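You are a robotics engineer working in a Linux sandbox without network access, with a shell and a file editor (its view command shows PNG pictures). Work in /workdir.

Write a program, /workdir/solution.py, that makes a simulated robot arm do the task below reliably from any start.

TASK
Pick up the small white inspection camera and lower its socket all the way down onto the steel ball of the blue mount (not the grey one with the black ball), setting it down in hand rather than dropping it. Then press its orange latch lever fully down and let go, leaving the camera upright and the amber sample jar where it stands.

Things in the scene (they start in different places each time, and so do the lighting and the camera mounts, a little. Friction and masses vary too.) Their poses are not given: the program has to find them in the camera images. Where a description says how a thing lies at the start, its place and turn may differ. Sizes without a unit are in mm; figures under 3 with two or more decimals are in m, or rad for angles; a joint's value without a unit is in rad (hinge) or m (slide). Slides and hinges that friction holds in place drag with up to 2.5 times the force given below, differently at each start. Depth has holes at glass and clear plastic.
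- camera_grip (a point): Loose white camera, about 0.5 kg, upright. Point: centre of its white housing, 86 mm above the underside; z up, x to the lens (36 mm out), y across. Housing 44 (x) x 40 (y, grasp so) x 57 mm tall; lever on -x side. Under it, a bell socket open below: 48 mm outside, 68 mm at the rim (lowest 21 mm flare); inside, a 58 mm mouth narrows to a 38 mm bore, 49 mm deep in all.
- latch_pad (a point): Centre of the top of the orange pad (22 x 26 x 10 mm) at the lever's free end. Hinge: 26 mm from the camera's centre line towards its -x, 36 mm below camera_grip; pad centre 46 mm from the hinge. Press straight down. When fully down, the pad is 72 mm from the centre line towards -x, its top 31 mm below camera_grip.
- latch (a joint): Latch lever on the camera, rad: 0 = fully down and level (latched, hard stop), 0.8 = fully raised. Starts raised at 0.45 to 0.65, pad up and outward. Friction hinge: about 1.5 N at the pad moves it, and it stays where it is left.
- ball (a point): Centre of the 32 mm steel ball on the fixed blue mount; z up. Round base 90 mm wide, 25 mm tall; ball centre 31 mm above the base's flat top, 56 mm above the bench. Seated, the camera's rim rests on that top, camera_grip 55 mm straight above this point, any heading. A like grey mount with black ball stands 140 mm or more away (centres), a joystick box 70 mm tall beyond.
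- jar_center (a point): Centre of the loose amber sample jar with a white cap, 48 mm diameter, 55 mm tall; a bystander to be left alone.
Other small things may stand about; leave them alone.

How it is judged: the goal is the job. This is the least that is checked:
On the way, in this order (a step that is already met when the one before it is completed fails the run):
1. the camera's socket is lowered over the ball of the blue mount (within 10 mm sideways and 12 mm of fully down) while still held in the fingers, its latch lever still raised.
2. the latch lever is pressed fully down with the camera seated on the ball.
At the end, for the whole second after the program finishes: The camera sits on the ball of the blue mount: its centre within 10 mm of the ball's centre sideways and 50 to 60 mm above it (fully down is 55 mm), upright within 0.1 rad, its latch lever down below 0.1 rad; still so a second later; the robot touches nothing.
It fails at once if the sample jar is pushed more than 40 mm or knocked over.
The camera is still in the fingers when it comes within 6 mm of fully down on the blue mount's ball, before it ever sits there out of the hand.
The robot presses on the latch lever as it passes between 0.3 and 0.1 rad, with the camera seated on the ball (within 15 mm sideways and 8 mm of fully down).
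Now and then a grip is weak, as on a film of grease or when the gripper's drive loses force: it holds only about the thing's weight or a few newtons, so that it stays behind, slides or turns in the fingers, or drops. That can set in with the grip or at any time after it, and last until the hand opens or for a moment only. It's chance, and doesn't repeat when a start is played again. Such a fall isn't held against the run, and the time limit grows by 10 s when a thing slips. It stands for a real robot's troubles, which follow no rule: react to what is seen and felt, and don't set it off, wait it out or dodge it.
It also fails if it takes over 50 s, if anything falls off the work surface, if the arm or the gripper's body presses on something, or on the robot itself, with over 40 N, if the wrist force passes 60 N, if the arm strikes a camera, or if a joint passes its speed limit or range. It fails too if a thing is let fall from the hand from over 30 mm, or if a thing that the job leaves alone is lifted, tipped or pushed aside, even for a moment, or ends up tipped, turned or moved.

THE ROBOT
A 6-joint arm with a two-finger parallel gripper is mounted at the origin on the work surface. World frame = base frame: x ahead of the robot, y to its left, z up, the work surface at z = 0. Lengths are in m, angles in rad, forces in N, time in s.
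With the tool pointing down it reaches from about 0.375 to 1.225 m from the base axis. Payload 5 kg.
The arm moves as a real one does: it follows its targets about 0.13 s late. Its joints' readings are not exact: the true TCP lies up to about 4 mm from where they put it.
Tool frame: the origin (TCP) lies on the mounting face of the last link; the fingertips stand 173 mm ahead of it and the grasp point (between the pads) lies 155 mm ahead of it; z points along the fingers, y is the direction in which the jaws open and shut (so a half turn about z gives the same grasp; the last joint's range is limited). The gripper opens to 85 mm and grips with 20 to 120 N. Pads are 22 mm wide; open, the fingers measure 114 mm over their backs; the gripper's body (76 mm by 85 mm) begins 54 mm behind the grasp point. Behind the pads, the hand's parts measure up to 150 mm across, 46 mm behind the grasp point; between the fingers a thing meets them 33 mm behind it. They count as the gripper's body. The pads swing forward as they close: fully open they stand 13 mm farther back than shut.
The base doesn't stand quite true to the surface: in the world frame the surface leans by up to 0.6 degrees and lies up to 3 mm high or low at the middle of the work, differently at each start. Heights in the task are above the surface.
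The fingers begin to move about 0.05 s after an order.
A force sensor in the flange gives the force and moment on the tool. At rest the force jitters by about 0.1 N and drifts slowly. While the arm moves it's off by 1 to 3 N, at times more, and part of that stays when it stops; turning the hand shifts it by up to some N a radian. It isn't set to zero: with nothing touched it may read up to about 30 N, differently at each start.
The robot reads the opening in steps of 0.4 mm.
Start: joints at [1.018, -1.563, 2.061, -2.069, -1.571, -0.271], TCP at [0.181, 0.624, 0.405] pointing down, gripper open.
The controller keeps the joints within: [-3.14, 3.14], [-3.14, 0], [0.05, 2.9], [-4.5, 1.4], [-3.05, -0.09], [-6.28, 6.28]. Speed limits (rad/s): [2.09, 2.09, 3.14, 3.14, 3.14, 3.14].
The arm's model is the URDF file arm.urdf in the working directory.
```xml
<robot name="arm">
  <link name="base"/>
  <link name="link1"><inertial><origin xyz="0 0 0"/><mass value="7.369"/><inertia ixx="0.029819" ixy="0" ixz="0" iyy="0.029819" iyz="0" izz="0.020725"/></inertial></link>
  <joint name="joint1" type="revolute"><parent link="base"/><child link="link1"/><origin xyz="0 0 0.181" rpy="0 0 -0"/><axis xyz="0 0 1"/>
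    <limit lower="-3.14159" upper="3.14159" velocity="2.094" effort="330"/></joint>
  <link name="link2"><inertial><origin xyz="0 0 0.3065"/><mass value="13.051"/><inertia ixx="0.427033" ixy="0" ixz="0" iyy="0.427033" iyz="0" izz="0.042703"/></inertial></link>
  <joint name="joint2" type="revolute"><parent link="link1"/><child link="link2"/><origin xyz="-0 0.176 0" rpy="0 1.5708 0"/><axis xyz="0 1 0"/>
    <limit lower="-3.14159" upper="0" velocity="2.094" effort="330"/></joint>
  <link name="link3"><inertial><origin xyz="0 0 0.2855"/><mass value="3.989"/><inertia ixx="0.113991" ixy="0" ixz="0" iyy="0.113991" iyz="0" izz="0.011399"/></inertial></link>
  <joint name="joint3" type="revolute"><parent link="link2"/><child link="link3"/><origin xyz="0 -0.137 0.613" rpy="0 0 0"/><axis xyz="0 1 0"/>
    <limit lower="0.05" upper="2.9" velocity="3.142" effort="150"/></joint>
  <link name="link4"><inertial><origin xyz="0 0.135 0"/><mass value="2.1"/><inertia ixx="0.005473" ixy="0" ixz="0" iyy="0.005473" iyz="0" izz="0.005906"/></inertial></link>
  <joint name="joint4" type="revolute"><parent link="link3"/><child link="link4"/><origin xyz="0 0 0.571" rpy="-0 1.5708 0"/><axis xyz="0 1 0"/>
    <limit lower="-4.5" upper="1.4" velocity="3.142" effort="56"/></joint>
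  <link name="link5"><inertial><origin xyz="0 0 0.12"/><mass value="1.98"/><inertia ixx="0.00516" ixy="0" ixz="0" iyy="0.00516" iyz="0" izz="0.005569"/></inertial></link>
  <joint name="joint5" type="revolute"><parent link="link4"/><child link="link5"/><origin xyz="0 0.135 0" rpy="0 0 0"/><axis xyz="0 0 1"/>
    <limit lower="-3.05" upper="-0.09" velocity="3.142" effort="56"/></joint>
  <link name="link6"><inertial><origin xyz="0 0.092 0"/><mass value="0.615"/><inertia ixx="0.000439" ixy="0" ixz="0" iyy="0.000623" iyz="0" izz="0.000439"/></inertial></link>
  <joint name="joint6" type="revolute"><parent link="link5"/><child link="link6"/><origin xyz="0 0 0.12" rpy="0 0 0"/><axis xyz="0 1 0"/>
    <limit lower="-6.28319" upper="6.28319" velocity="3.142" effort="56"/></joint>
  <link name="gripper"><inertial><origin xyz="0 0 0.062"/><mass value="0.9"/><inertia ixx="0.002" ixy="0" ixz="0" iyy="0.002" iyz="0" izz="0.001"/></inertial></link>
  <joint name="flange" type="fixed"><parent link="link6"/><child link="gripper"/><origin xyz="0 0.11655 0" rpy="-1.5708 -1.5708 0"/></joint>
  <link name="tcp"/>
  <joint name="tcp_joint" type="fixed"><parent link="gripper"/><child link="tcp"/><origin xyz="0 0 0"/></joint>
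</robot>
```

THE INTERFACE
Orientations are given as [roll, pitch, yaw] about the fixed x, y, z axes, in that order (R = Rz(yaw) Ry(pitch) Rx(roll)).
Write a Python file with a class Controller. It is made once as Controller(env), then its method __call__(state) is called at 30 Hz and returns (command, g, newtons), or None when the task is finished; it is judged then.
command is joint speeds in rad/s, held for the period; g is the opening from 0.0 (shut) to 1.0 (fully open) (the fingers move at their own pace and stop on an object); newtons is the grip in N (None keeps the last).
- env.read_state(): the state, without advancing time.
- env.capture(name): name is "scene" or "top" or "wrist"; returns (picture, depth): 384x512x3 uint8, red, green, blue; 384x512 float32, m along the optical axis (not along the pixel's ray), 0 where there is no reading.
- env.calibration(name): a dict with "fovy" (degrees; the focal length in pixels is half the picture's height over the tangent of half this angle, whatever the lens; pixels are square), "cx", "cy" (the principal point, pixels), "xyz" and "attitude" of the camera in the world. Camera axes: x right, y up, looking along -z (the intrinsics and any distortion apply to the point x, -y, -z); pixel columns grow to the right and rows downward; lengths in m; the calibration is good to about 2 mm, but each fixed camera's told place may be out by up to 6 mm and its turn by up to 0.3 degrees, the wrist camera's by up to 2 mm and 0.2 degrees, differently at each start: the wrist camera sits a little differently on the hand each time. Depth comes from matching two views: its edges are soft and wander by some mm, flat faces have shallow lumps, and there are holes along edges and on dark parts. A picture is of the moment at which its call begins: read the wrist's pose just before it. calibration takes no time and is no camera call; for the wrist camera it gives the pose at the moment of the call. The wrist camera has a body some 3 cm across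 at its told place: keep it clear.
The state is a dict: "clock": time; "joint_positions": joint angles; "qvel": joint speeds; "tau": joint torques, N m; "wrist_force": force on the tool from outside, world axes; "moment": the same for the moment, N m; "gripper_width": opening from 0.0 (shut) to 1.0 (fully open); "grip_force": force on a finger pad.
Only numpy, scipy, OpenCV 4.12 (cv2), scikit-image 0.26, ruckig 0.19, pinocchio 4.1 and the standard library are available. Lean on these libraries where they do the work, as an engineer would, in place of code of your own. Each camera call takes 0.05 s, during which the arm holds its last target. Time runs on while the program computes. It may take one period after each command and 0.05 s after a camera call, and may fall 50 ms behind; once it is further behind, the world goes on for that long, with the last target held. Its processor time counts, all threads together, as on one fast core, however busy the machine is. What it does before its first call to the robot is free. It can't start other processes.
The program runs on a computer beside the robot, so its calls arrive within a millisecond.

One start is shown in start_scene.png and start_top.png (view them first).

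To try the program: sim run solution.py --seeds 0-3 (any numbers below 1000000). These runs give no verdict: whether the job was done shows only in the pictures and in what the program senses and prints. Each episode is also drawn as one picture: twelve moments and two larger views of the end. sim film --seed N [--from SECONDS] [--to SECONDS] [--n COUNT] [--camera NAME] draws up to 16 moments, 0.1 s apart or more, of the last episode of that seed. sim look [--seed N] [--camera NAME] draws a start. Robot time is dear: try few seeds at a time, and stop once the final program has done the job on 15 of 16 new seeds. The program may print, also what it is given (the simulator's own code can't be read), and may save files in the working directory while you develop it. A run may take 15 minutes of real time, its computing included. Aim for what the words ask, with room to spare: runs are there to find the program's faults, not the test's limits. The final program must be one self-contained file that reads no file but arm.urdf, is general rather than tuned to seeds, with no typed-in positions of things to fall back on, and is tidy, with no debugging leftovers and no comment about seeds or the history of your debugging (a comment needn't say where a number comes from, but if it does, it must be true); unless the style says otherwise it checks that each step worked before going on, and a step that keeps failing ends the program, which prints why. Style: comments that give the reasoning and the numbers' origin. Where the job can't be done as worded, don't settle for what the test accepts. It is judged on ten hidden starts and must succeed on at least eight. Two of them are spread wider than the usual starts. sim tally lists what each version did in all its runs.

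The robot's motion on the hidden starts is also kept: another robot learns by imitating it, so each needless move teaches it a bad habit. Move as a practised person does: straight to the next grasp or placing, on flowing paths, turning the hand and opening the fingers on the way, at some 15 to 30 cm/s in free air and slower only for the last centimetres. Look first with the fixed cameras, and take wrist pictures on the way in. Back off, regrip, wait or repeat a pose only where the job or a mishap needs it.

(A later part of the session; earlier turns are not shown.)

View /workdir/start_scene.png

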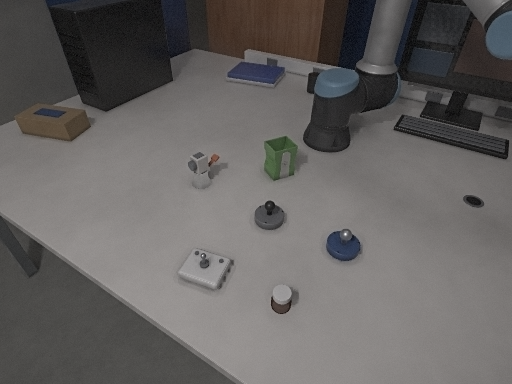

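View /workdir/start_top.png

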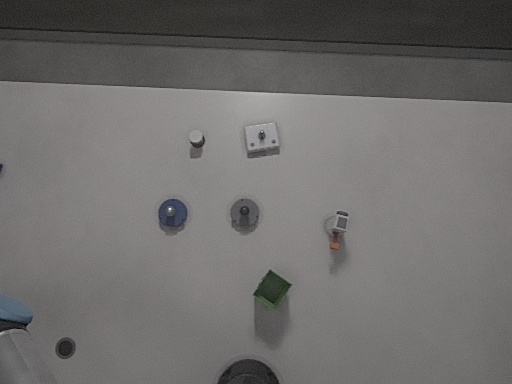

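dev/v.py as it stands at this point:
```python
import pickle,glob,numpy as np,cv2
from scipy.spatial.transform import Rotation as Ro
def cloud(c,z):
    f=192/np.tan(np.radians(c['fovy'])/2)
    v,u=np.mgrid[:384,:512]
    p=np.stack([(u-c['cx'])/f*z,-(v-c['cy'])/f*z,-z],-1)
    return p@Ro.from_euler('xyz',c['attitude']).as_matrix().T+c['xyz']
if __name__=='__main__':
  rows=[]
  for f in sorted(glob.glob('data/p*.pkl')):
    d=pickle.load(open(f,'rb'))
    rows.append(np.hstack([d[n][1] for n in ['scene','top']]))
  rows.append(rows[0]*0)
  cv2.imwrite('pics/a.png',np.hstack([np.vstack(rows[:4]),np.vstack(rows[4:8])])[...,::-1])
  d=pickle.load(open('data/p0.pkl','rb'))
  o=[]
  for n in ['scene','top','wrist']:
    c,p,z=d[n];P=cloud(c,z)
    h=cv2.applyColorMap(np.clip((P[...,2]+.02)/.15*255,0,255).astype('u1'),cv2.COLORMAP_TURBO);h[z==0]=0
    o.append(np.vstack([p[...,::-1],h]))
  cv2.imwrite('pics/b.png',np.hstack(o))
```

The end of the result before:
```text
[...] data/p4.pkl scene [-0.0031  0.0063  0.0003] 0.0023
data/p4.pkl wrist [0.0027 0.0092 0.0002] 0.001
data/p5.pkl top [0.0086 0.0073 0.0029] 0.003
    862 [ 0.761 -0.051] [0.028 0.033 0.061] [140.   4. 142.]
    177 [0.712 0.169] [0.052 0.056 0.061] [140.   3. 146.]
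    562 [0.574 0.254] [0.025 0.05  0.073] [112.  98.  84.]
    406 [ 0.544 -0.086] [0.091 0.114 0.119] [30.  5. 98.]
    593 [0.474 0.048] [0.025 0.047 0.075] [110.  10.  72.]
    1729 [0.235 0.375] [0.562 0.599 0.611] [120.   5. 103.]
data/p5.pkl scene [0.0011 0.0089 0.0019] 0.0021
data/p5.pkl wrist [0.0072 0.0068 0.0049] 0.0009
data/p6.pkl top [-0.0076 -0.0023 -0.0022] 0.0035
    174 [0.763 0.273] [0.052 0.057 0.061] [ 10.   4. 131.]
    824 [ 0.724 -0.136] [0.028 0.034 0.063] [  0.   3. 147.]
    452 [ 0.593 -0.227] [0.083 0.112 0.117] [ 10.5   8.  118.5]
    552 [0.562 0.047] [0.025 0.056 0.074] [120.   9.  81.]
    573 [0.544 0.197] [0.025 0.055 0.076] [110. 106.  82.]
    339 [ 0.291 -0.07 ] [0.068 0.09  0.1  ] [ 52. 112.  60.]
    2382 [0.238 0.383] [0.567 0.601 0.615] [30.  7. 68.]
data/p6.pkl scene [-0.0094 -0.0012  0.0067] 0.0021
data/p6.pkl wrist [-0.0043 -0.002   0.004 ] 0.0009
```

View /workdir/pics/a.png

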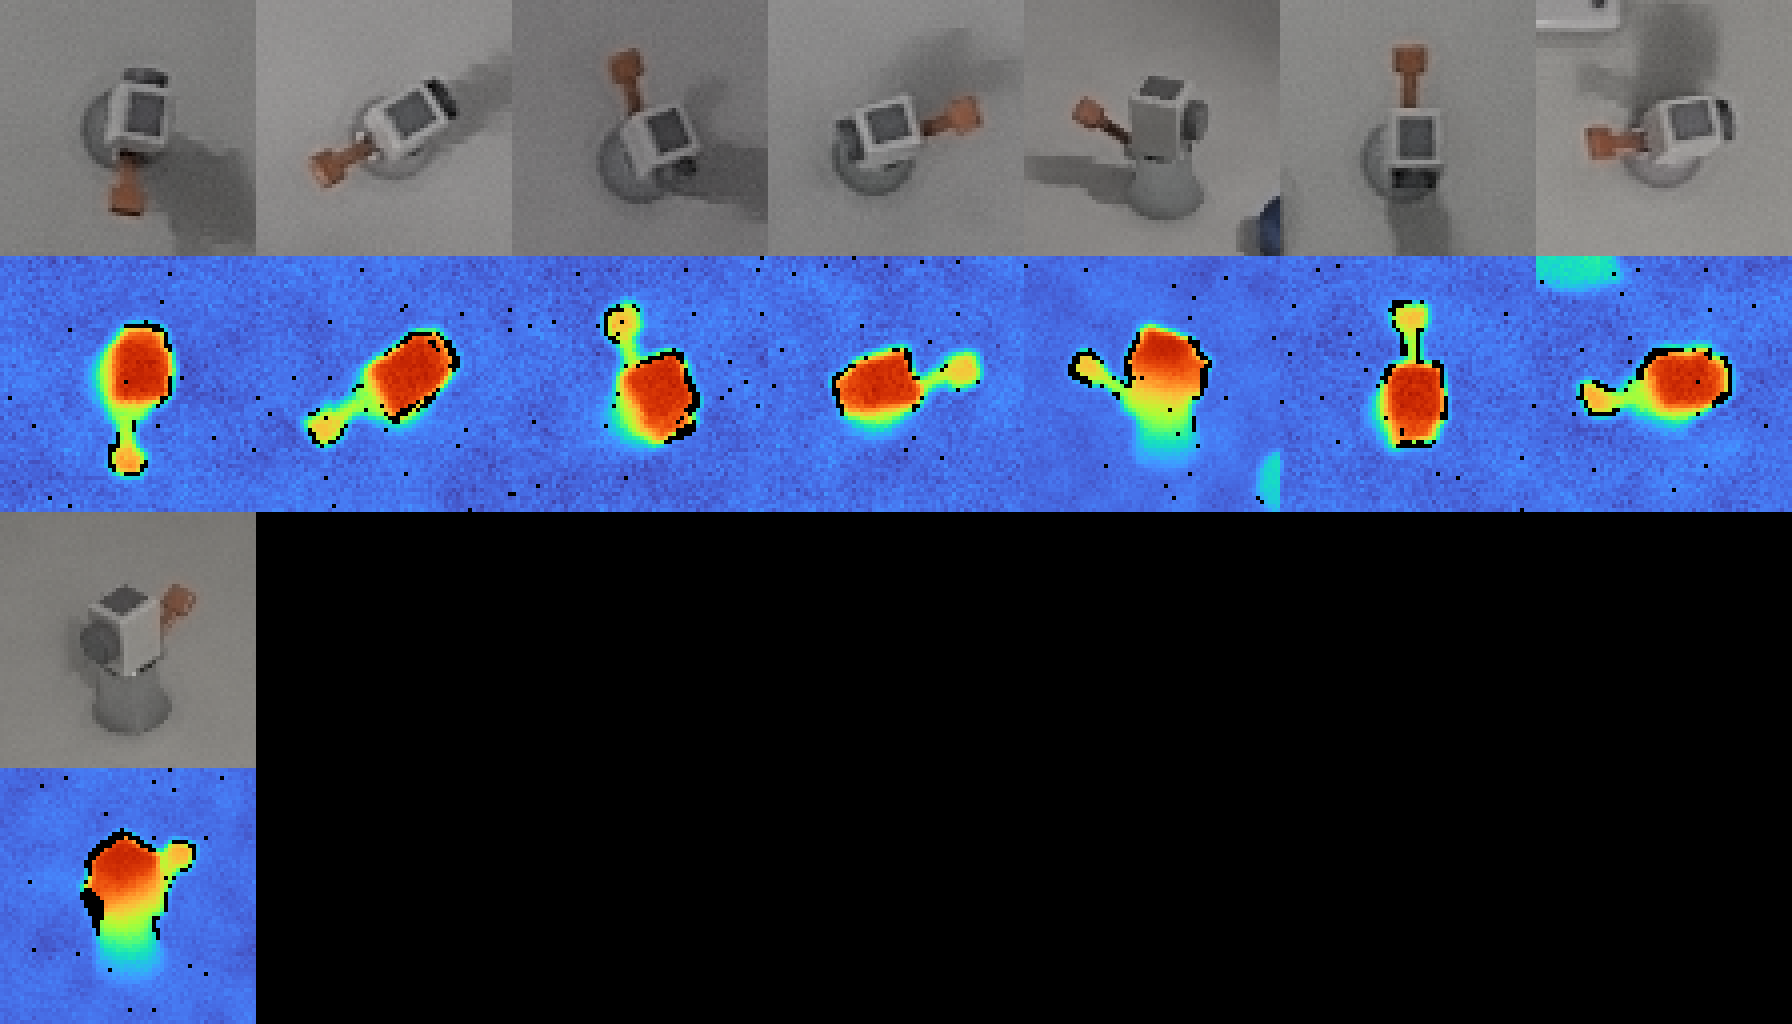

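```bash
cd /workdir; cat > dev/probe2.py <<'E'
import numpy as np, pickle, time, os, cv2, pinocchio as pin
from scipy import ndimage as ni
from scipy.spatial.transform import Rotation as Ro
def cloud(c,z):
    f=192/np.tan(np.radians(c['fovy'])/2)
    v,u=np.mgrid[:384,:512]
    p=np.stack([(u-c['cx'])/f*z,-(v-c['cy'])/f*z,-z],-1)
    return p@Ro.from_euler('xyz',c['attitude']).as_matrix().T+c['xyz']
def RR(y): return np.array([[np.cos(y),np.sin(y),0],[np.sin(y),-np.cos(y),0],[0,0,-1.]])
class Controller:
    def __init__(s, env):
        s.env=env; s.m=pin.buildModelFromUrdf('arm.urdf'); s.D=s.m.createData(); s.f=s.m.getFrameId('tcp'); s.g=s.run(); s.log=[]; s.pics=[]; s.open=1.
    def fk(s,q):
        pin.framesForwardKinematics(s.m,s.D,q);T=s.D.oMf[s.f];return T.translation+.155*T.rotation[:,2],T.rotation.copy()
    def ik(s,x):
        q=s.q.copy();R=RR(x[3]);p=x[:3]-.155*R[:,2]
        for i in range(3):
            J=pin.computeFrameJacobian(s.m,s.D,q,s.f,pin.LOCAL_WORLD_ALIGNED);pin.framesForwardKinematics(s.m,s.D,q);T=s.D.oMf[s.f]
            q+=np.linalg.solve(J,np.r_[p-T.translation,pin.log3(R@T.rotation.T)])
        return q
    def go(s,x,T,shots=()):
        x0=s.x.copy();x=np.array(x);n=int(T*30)
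        for i in range(1,n+1):
            u=i/n;s.x=x0+(x-x0)*u**3*(10-15*u+6*u*u)
            if i in [int(a*n) for a in shots]: s.snap('mv')
            yield
    def wait(s,T): yield from s.go(s.x,T)
    def snap(s,tag,n='wrist'):
        st=s.env.read_state();c=s.env.calibration(n);p,z=s.env.capture(n);s.pics.append((tag,c,p,z,st));return c,p,z
    def run(s):
        s.q=s.st['joint_positions'].copy();p,R=s.fk(s.q);s.x=np.r_[p,np.arctan2(R[1,0],R[0,0])]
        c,im,z=s.snap('top','top');P=cloud(c,z);hsv=cv2.cvtColor(im,cv2.COLOR_RGB2HSV)
        ok=(z>0)&(P[...,0]>.36)&(P[...,0]<.9)&(abs(P[...,1])<.45)
        k=ok&(abs(P[...,2])<.015);w=np.linalg.lstsq(np.c_[P[k][:,:2],np.ones(k.sum())],P[k][:,2],rcond=None)[0]
        H=P[...,2]-P[...,:2]@w[:2]-w[2]
        cam=np.median(P[ok&(H>.107)&(H<.13)],0);pad=np.median(P[ok&(H>.06)&(hsv[...,0]<16)&(hsv[...,1]>90)],0)
        b=P[ok&(H>.015)&(H<.035)&(abs(hsv[...,0]-111.)<10)&(hsv[...,1]>50)];b=b[np.linalg.norm(b-np.median(b,0),axis=1)<.07].mean(0)
        y=np.arctan2(*(cam-pad)[1::-1]);y=(y+np.pi/2)%np.pi-np.pi/2
        print(cam,pad,b,y);s.info=(cam,pad,b,y,w)
        z0=w@[*cam[:2],1]
        yield from s.go([*cam[:2],.22,y],4.5,(.4,.5,.6,.75,.85))
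        yield from s.wait(.5);s.snap('hover')
        yield from s.go([*cam[:2],.165,y],.7);yield from s.wait(.4);s.snap('low')
        yield from s.go([*cam[:2],z0+.092,y],1);yield from s.wait(.4);s.snap('open')
        s.open=0.;yield from s.wait(1.2);s.snap('shut')
        yield from s.go([*cam[:2],.2,y],1);yield from s.wait(.4);s.snap('held')
        yield from s.go([*b[:2],.2,y],2.5,(.5,.6,.7,.8));yield from s.wait(.4);s.snap('over');s.snap('scene','scene')
        pickle.dump((s.info,s.pics,s.log),open('/workdir/data/w%d.pkl'%(cam[0]*1e3),'wb'))
    def __call__(s, st):
        s.st=st
        try: next(s.g)
        except StopIteration: return None
        q=s.ik(s.x);v=(q-s.q)*30;s.q=q;s.log.append((st,q,s.x.copy(),s.open))
        return v,s.open,60
E
sim run dev/probe2.py --seeds 0,4; ls data pics
```

```text
seed 0: ran (15.15 s)
  peaks (forces smoothed over 0.04 s; joint_speed as a share of its limit): {'wrist_N': 7.6, 'joint_speed': 0.4}
  printed:
    [ 0.53895509 -0.14303888  0.11695555] [ 0.51101796 -0.08662505  0.07493899] [0.59304406 0.31927015 0.0314584 ] -1.1109817404117588
seed 4: ran (15.15 s)
  peaks (forces smoothed over 0.04 s; joint_speed as a share of its limit): {'wrist_N': 8.41, 'joint_speed': 0.45}
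  printed:
    [ 0.59487325 -0.23455499  0.10893005] [ 0.57934526 -0.17806401  0.07449465] [0.54302626 0.19553567 0.02225991] -1.3025459394023482
seed 0 drawn, picture: /workdir/pics/film_10_0.png
seed 4 drawn, picture: /workdir/pics/film_10_4.png
2 run
data:
p0.pkl
p1.pkl
p2.pkl
p3.pkl
p4.pkl
p5.pkl
p6.pkl
w538.pkl
w594.pkl

pics:
a.png
b.png
film_10_0.png
film_10_4.png
```

```bash
cd /workdir; cat > dev/v3.py <<'E'
import sys;sys.path.insert(0,'dev')
from v import *
np.set_printoptions(precision=4,suppress=True,linewidth=200)
for nm,o in (('w538','a'),('w594','b')):
    info,pics,log=pickle.load(open(f'data/{nm}.pkl','rb'))
    t=[]
    for tag,c,p,z,st in pics[1:]:
        im=p[...,::-1].copy();cv2.putText(im,f"{tag} {st['clock']:.2f}",(5,20),0,.7,(0,0,255));t.append(im)
        if tag in('hover','held','over'):
            H=cloud(c,z)[...,2];h=cv2.applyColorMap(np.clip((H+.02)/(.15 if tag=='hover' else .27)*255,0,255).astype('u1'),cv2.COLORMAP_TURBO);h[z==0]=0;t.append(h)
    t=(t+[t[0]*0]*20)[:20]
    cv2.imwrite(f'pics/{o}.png',np.vstack([np.hstack(t[i:i+4]) for i in range(0,20,4)]))
for st,q,x,g in log[::4]: print(round(st['clock'],3),x,(q-st['joint_positions'])[[0,1,5]],st['qvel'][0].round(3),st['wrist_force'].round(1),st['moment'].round(2),round(st['gripper_width']*85,1),round(st['grip_force'],1))
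E
python dev/v3.py
```

View /workdir/pics/a.png

View /workdir/pics/film_10_4.png

```text
0.0 [0.1808 0.6244 0.2497 1.289 ] [-0.  0.  0.] 0.0 [-6.6 -0.6 -1.9] [ 0.    0.21 -0.07] 85.2 0.0
0.183 [0.181  0.624  0.2497 1.2878] [-0.0005 -0.0005  0.0006] -0.001 [-6.4 -0.6 -1.7] [ 0.    0.21 -0.08] 85.2 0.0
0.317 [0.1819 0.6221 0.2497 1.2821] [-0.0027 -0.0025  0.0028] -0.01 [-6.6 -0.5 -1.5] [ 0.02  0.21 -0.07] 85.2 0.0
0.45 [0.1839 0.6178 0.2495 1.2691] [-0.0066 -0.0059  0.0065] -0.031 [-6.5  0.3 -1.7] [ 0.04  0.21 -0.07] 85.2 0.0
0.583 [0.1875 0.6103 0.2493 1.2465] [-0.0119 -0.0106  0.0116] -0.062 [-6.8  0.1 -2.1] [ 0.06  0.22 -0.07] 85.2 0.0
0.717 [0.1929 0.5991 0.2489 1.2128] [-0.0186 -0.0162  0.0173] -0.102 [-7.3  0.4 -2.1] [ 0.06  0.23 -0.08] 85.2 0.0
0.85 [0.2003 0.5839 0.2483 1.1668] [-0.0264 -0.0223  0.0232] -0.15 [-6.8  1.1 -2.1] [ 0.07  0.23 -0.08] 85.2 0.0
0.983 [0.2097 0.5643 0.2477 1.1078] [-0.0356 -0.0287  0.0287] -0.206 [-6.7 -0.  -2. ] [ 0.08  0.22 -0.07] 85.2 0.0
1.117 [0.2212 0.5404 0.2468 1.0357] [-0.046  -0.035   0.0333] -0.271 [-6.4  0.7 -1.9] [ 0.07  0.23 -0.07] 85.2 0.0
1.25 [0.2348 0.5123 0.2459 0.9508] [-0.0576 -0.041   0.0364] -0.343 [-6.6  0.8 -2. ] [ 0.07  0.22 -0.07] 85.2 0.0
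1.383 [0.2503 0.4801 0.2447 0.8536] [-0.0707 -0.046   0.0376] -0.425 [-6.   1.6 -3.5] [ 0.09  0.22 -0.07] 85.2 0.0
1.517 [0.2677 0.4441 0.2435 0.7451] [-0.0848 -0.0497  0.0366] -0.515 [-7.1  0.3 -3.3] [ 0.08  0.23 -0.08] 85.2 0.0
1.65 [0.2866 0.4048 0.2421 0.6265] [-0.0998 -0.0514  0.0336] -0.611 [-8.  -0.1 -1.3] [ 0.08  0.22 -0.08] 85.2 0.0
1.783 [0.3069 0.3626 0.2407 0.4993] [-0.1146 -0.0501  0.029 ] -0.709 [-6.   0.9 -2.4] [ 0.1   0.21 -0.07] 85.2 0.0
1.967 [0.3284 0.3182 0.2391 0.3651] [-0.1134 -0.039   0.0207] -0.621 [-7.   3.1 -1.7] [ 0.25  0.29 -0.08] 85.2 0.0
2.1 [0.3507 0.272  0.2375 0.2257] [-0.1359 -0.035   0.0197] -0.845 [-7.6  1.6 -1.1] [ 0.13  0.23 -0.08] 85.2 0.0
2.233 [0.3735 0.2247 0.2359 0.0831] [-0.1429 -0.0225  0.0194] -0.922 [-6.7  2.7 -2.2] [ 0.1   0.19 -0.08] 85.2 0.0
2.417 [ 0.3964  0.177   0.2342 -0.0607] [-0.1153 -0.0033  0.0191] -0.643 [-7.2  3.2 -2.7] [ 0.22  0.26 -0.07] 85.2 0.0
2.55 [ 0.4193  0.1296  0.2326 -0.2039] [-0.1297  0.0115  0.0293] -0.837 [-7.   2.6 -2.3] [ 0.15  0.2  -0.06] 85.2 0.0
2.683 [ 0.4417  0.0831  0.231  -0.3442] [-0.1212  0.0271  0.0396] -0.824 [-6.4  3.6 -0.5] [ 0.1   0.18 -0.07] 85.2 0.0
2.817 [ 0.4634  0.0381  0.2294 -0.4799] [-0.1065  0.0398  0.05  ] -0.739 [-5.9  2.6 -1.5] [ 0.08  0.15 -0.06] 85.2 0.0
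3.0 [ 0.4841 -0.0047  0.228  -0.609 ] [-0.0819  0.0451  0.055 ] -0.519 [-6.1  5.4 -2.7] [ 0.21  0.21 -0.05] 85.2 0.0
3.133 [ 0.5034 -0.0448  0.2266 -0.7299] [-0.0742  0.0519  0.0645] -0.515 [-5.4  5.3 -0.7] [ 0.1   0.14 -0.04] 85.2 0.0
3.267 [ 0.5211 -0.0816  0.2253 -0.841 ] [-0.0617  0.0528  0.0679] -0.438 [-3.5  3.3 -2.1] [ 0.07  0.11 -0.04] 85.2 0.0
3.4 [ 0.5371 -0.1148  0.2241 -0.9411] [-0.0501  0.0504  0.0674] -0.359 [-3.2  3.7 -1.4] [ 0.05  0.1  -0.03] 85.2 0.0
3.533 [ 0.5512 -0.144   0.2231 -1.0292] [-0.04    0.0461  0.064 ] -0.288 [-3.9  4.  -1.7] [ 0.05  0.09 -0.03] 85.2 0.0
3.717 [ 0.5632 -0.1689  0.2223 -1.1045] [-0.0283  0.0368  0.0529] -0.184 [-3.4  4.1 -0.9] [ 0.14  0.13 -0.02] 85.2 0.0
3.85 [ 0.5732 -0.1896  0.2216 -1.1668] [-0.024   0.0336  0.0495] -0.172 [-4.2  3.2 -1.5] [ 0.06  0.08 -0.02] 85.2 0.0
3.983 [ 0.581  -0.2059  0.221  -1.216 ] [-0.0183  0.0274  0.0413] -0.136 [-3.8  2.3 -2. ] [ 0.04  0.07 -0.02] 85.2 0.0
4.167 [ 0.5869 -0.218   0.2206 -1.2527] [-0.0111  0.0176  0.0273] -0.072 [-4.3  2.  -1.8] [ 0.1   0.11 -0.  ] 85.2 0.0
4.3 [ 0.5909 -0.2264  0.2203 -1.278 ] [-0.0087  0.0144  0.0221] -0.066 [-3.1  2.8 -3.4] [ 0.03  0.07 -0.01] 85.2 0.0
4.433 [ 0.5934 -0.2314  0.2201 -1.2931] [-0.0055  0.0092  0.0145] -0.045 [-3.   2.6 -1.9] [ 0.05  0.07 -0.01] 85.2 0.0
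4.567 [ 0.5945 -0.2339  0.22   -1.3004] [-0.0028  0.0048  0.0077] -0.025 [-3.4  3.8 -2.2] [ 0.05  0.08 -0.  ] 85.2 0.0
4.7 [ 0.5949 -0.2345  0.22   -1.3025] [-0.001   0.0017  0.0028] -0.012 [-3.   3.  -1.9] [ 0.06  0.08 -0.01] 85.2 0.0
4.833 [ 0.5949 -0.2346  0.22   -1.3025] [-0.0002  0.0003  0.0006] -0.003 [-3.1  3.2 -1.7] [ 0.07  0.09 -0.01] 85.2 0.0
4.967 [ 0.5949 -0.2346  0.22   -1.3025] [-0.      0.      0.0001] -0.0 [-3.4  3.4 -1.8] [ 0.07  0.09 -0.01] 85.2 0.0
5.1 [ 0.5949 -0.2346  0.22   -1.3025] [0. 0. 0.] 0.0 [-3.4  3.5 -2. ] [ 0.08  0.09 -0.01] 85.2 0.0
5.233 [ 0.5949 -0.2346  0.22   -1.3025] [0. 0. 0.] -0.0 [-3.2  3.1 -2. ] [ 0.08  0.09 -0.01] 85.2 0.0
5.417 [ 0.5949 -0.2346  0.2187 -1.3025] [-0.      0.0013 -0.    ] 0.0 [-3.1  3.7 -1.7] [ 0.08  0.09 -0.01] 85.2 0.0
5.55 [ 0.5949 -0.2346  0.2085 -1.3025] [-0.      0.0102  0.    ] -0.001 [-3.4  3.3 -1.2] [ 0.08  0.09 -0.01] 85.2 0.0
5.683 [ 0.5949 -0.2346  0.19   -1.3025] [-0.      0.0207 -0.    ] -0.0 [-2.9  3.4 -0.6] [ 0.08  0.09 -0.01] 85.2 0.0
5.817 [ 0.5949 -0.2346  0.173  -1.3025] [-0.      0.0224 -0.    ] -0.0 [-3.6  2.2 -0.9] [ 0.07  0.08 -0.01] 85.2 0.0
5.95 [ 0.5949 -0.2346  0.1654 -1.3025] [ 0.      0.0128 -0.    ] -0.0 [-3.7  2.7 -2.9] [ 0.06  0.09 -0.  ] 85.2 0.0
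6.083 [ 0.5949 -0.2346  0.165  -1.3025] [ 0.      0.0028 -0.    ] 0.0 [-3.2  3.1 -2.3] [ 0.07  0.09 -0.01] 85.2 0.0
6.217 [ 0.5949 -0.2346  0.165  -1.3025] [ 0.      0.0004 -0.    ] 0.0 [-3.   3.1 -1.7] [0.06 0.09 0.  ] 85.2 0.0
6.35 [ 0.5949 -0.2346  0.165  -1.3025] [ 0.  0. -0.] -0.0 [-3.4  2.8 -1.6] [0.06 0.09 0.  ] 85.2 0.0
6.533 [ 0.5949 -0.2346  0.1648 -1.3025] [0.     0.0003 0.    ] 0.0 [-3.3  2.6 -1.6] [ 0.07  0.09 -0.  ] 85.2 0.0
6.667 [ 0.5949 -0.2346  0.1607 -1.3025] [-0.      0.0048 -0.    ] 0.0 [-3.1  2.8 -1.3] [ 0.07  0.09 -0.01] 85.2 0.0
6.8 [ 0.5949 -0.2346  0.1493 -1.3025] [-0.      0.0144  0.    ] -0.0 [-3.5  3.7 -1.4] [ 0.07  0.09 -0.01] 85.2 0.0
6.933 [ 0.5949 -0.2346  0.1322 -1.3025] [-0.      0.0238 -0.    ] 0.0 [-2.3  4.1 -0.6] [ 0.07  0.09 -0.  ] 85.2 0.0
7.067 [ 0.5949 -0.2346  0.1139 -1.3025] [-0.      0.0283 -0.    ] 0.001 [-3.8  2.4 -1.3] [0.07 0.09 0.01] 85.2 0.0
7.2 [ 0.5949 -0.2346  0.0993 -1.3025] [ 0.      0.0251 -0.    ] -0.001 [-3.6  2.9 -2.2] [ 0.07  0.09 -0.01] 85.2 0.0
7.333 [ 0.5949 -0.2346  0.0916 -1.3025] [ 0.      0.0155 -0.    ] -0.0 [-2.5  3.5 -1.8] [ 0.07  0.08 -0.01] 85.2 0.0
7.467 [ 0.5949 -0.2346  0.0901 -1.3025] [ 0.      0.0048 -0.    ] 0.001 [-3.1  3.4 -2.5] [ 0.06  0.08 -0.  ] 85.2 0.0
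7.6 [ 0.5949 -0.2346  0.0901 -1.3025] [0.     0.0007 0.    ] 0.001 [-3.3  3.3 -1.9] [ 0.08  0.09 -0.  ] 85.2 0.0
7.733 [ 0.5949 -0.2346  0.0901 -1.3025] [0.     0.0001 0.    ] -0.0 [-3.4  3.2 -2. ] [ 0.07  0.08 -0.01] 85.2 0.0
7.867 [ 0.5949 -0.2346  0.0901 -1.3025] [-0.  0.  0.] 0.0 [-3.1  3.  -2.1] [0.07 0.08 0.  ] 85.2 0.0
8.05 [ 0.5949 -0.2346  0.0901 -1.3025] [-0.  0.  0.] 0.0 [-3.1  3.2 -2.2] [ 0.07  0.08 -0.01] 79.5 0.0
8.183 [ 0.5949 -0.2346  0.0901 -1.3025] [ 0.  0. -0.] 0.0 [-3.3  3.3 -2.2] [ 0.08  0.08 -0.  ] 61.1 0.0
8.317 [ 0.5949 -0.2346  0.0901 -1.3025] [-0.  0.  0.] 0.0 [-2.4  3.8 -1.6] [ 0.13 -0.12  0.  ] 41.3 0.4
8.45 [ 0.5949 -0.2346  0.0901 -1.3025] [-0.      0.0002 -0.    ] 0.0 [-2.5  3.3  2. ] [0.03 0.14 0.01] 39.2 61.6
8.583 [ 0.5949 -0.2346  0.0901 -1.3025] [-0.      0.0002  0.    ] 0.0 [-2.6  3.3  2.3] [0.04 0.12 0.  ] 39.2 61.6
8.717 [ 0.5949 -0.2346  0.0901 -1.3025] [-0.      0.0002 -0.    ] -0.0 [-2.7  3.4  2.1] [ 0.03  0.14 -0.  ] 39.2 61.6
8.85 [ 0.5949 -0.2346  0.0901 -1.3025] [-0.      0.0002  0.    ] -0.0 [-2.6  3.4  2.1] [ 0.03  0.13 -0.  ] 39.2 61.6
8.983 [ 0.5949 -0.2346  0.0901 -1.3025] [-0.      0.0002 -0.    ] -0.0 [-2.8  3.1  2. ] [ 0.04  0.14 -0.  ] 39.2 61.6
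9.117 [ 0.5949 -0.2346  0.0901 -1.3025] [ 0.      0.0002 -0.    ] 0.001 [-2.5  2.9  2.3] [ 0.03  0.12 -0.  ] 39.2 61.6
9.3 [ 0.5949 -0.2346  0.0923 -1.3025] [-0.     -0.0029 -0.    ] -0.001 [-2.1  2.6 -0.9] [-0.1  -0.1   0.01] 39.2 61.3
9.433 [ 0.5949 -0.2346  0.1035 -1.3025] [ 0.     -0.0164 -0.    ] -0.0 [-3.7  3.7 -8.4] [ 0.1   0.11 -0.  ] 39.2 60.8
9.567 [ 0.5949 -0.2346  0.125  -1.3025] [ 0.    -0.032  0.   ] 0.0 [-3.7  2.5 -7.9] [ 0.07  0.09 -0.  ] 39.2 60.8
9.7 [ 0.5949 -0.2346  0.1519 -1.3025] [ 0.     -0.0397 -0.    ] -0.0 [-3.7  2.8 -7.4] [ 0.07  0.1  -0.  ] 39.2 60.8
9.833 [ 0.5949 -0.2346  0.1769 -1.3025] [ 0.     -0.0363  0.    ] -0.0 [-2.9  2.9 -7.6] [ 0.08  0.09 -0.01] 39.2 60.8
9.967 [ 0.5949 -0.2346  0.1936 -1.3025] [-0.     -0.0247  0.    ] -0.0 [-3.6  1.7 -6.3] [ 0.07  0.08 -0.01] 39.2 60.9
10.1 [ 0.5949 -0.2346  0.1997 -1.3025] [-0.     -0.0108  0.    ] -0.0 [-3.8  3.5 -6.6] [ 0.08  0.09 -0.01] 39.2 60.9
10.233 [ 0.5949 -0.2346  0.2    -1.3025] [-0.     -0.0023  0.    ] -0.0 [-3.3  3.9 -6.7] [ 0.08  0.09 -0.  ] 39.2 60.9
10.367 [ 0.5949 -0.2346  0.2    -1.3025] [-0.     -0.0005  0.    ] 0.0 [-3.5  3.1 -7.2] [0.08 0.11 0.  ] 39.2 60.9
10.5 [ 0.5949 -0.2346  0.2    -1.3025] [-0.     -0.0002 -0.    ] -0.0 [-3.8  2.7 -7.4] [0.07 0.1  0.  ] 39.2 60.9
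10.683 [ 0.5949 -0.2345  0.2    -1.3025] [ 0.0001 -0.0003  0.0001] 0.0 [-3.7  3.  -7.1] [ 0.07  0.11 -0.  ] 39.2 60.9
10.817 [ 0.5946 -0.2326  0.2    -1.3025] [ 0.002  -0.0016  0.0021] 0.003 [-3.6  2.7 -7.1] [0.04 0.1  0.  ] 39.2 60.9
10.95 [ 0.5939 -0.2263  0.2    -1.3025] [ 0.0074 -0.0051  0.0073] 0.031 [-3.1  2.7 -7. ] [-0.    0.08 -0.  ] 39.2 60.9
11.083 [ 0.5924 -0.2138  0.2    -1.3025] [ 0.0155 -0.0101  0.0153] 0.076 [-3.3  2.6 -6.5] [-0.05  0.07 -0.  ] 39.2 60.9
11.217 [ 0.59   -0.1944  0.2    -1.3025] [ 0.0255 -0.0155  0.0253] 0.137 [-3.7  2.2 -6.8] [-0.08  0.09  0.  ] 39.2 60.9
11.35 [ 0.5869 -0.1682  0.2    -1.3025] [ 0.0367 -0.0202  0.0365] 0.208 [-4.2  2.  -7.9] [-0.07  0.08 -0.01] 39.2 60.9
11.483 [ 0.5829 -0.1356  0.2    -1.3025] [ 0.0485 -0.0233  0.0483] 0.283 [-2.2  2.9 -8.7] [-0.05  0.09 -0.  ] 39.2 60.9
11.617 [ 0.5784 -0.098   0.2    -1.3025] [ 0.06   -0.024   0.0598] 0.361 [-4.2  2.6 -7.6] [-0.03  0.08 -0.01] 39.2 60.9
11.75 [ 0.5735 -0.0569  0.2    -1.3025] [ 0.0704 -0.022   0.0702] 0.432 [-2.8  3.4 -7.7] [-0.01  0.08 -0.  ] 39.2 60.9
11.933 [ 0.5683 -0.0141  0.2    -1.3025] [ 0.0587 -0.0123  0.059 ] 0.334 [-4.3  4.2 -6. ] [ 0.37  0.19 -0.  ] 39.2 60.9
12.067 [ 0.5632  0.0284  0.2    -1.3025] [ 0.0785 -0.0103  0.0784] 0.476 [-3.1  2.3 -7.5] [-0.1   0.06 -0.  ] 39.2 60.9
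12.25 [ 0.5583  0.0688  0.2    -1.3025] [ 0.0604 -0.0025  0.0606] 0.359 [-3.2  5.7 -7.9] [0.36 0.18 0.  ] 39.2 60.9
12.383 [ 0.5539  0.1053  0.2    -1.3025] [0.0726 0.0016 0.0725] 0.461 [-3.1  0.8 -5.5] [-0.01  0.08 -0.01] 39.2 60.9
12.567 [ 0.5502  0.1363  0.2    -1.3025] [0.0533 0.0047 0.0537] 0.313 [-3.8  2.3 -7.2] [-0.01  0.1   0.  ] 39.2 60.9
12.7 [ 0.5472  0.1609  0.2    -1.3025] [0.0523 0.0068 0.0523] 0.36 [-3.3  3.6 -7.1] [ 0.11  0.09 -0.  ] 39.2 60.9
12.883 [ 0.5451  0.1786  0.2    -1.3025] [0.031  0.0053 0.0313] 0.197 [-3.   3.3 -7.2] [ 0.08  0.09 -0.  ] 39.2 60.9
13.017 [ 0.5438  0.1894  0.2    -1.3025] [0.0243 0.0046 0.0245] 0.186 [-3.4  4.2 -6.6] [ 0.16  0.1  -0.  ] 39.2 60.9
13.15 [ 0.5432  0.1944  0.2    -1.3025] [0.0131 0.0026 0.0132] 0.117 [-3.4  3.4 -7.5] [ 0.2   0.11 -0.  ] 39.2 60.9
13.283 [ 0.543   0.1955  0.2    -1.3025] [0.0043 0.0008 0.0045] 0.049 [-3.3  4.1 -6.7] [ 0.17  0.09 -0.  ] 39.2 60.9
13.417 [ 0.543   0.1955  0.2    -1.3025] [ 0.0008 -0.      0.0009] 0.011 [-3.4  3.5 -7.1] [ 0.11  0.09 -0.01] 39.2 60.9
13.55 [ 0.543   0.1955  0.2    -1.3025] [ 0.0001 -0.0002  0.0001] 0.002 [-3.3  3.  -7.2] [0.09 0.09 0.  ] 39.2 60.9
13.683 [ 0.543   0.1955  0.2    -1.3025] [ 0.     -0.0002  0.    ] 0.0 [-3.4  3.2 -7. ] [ 0.09  0.09 -0.  ] 39.2 60.9
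```

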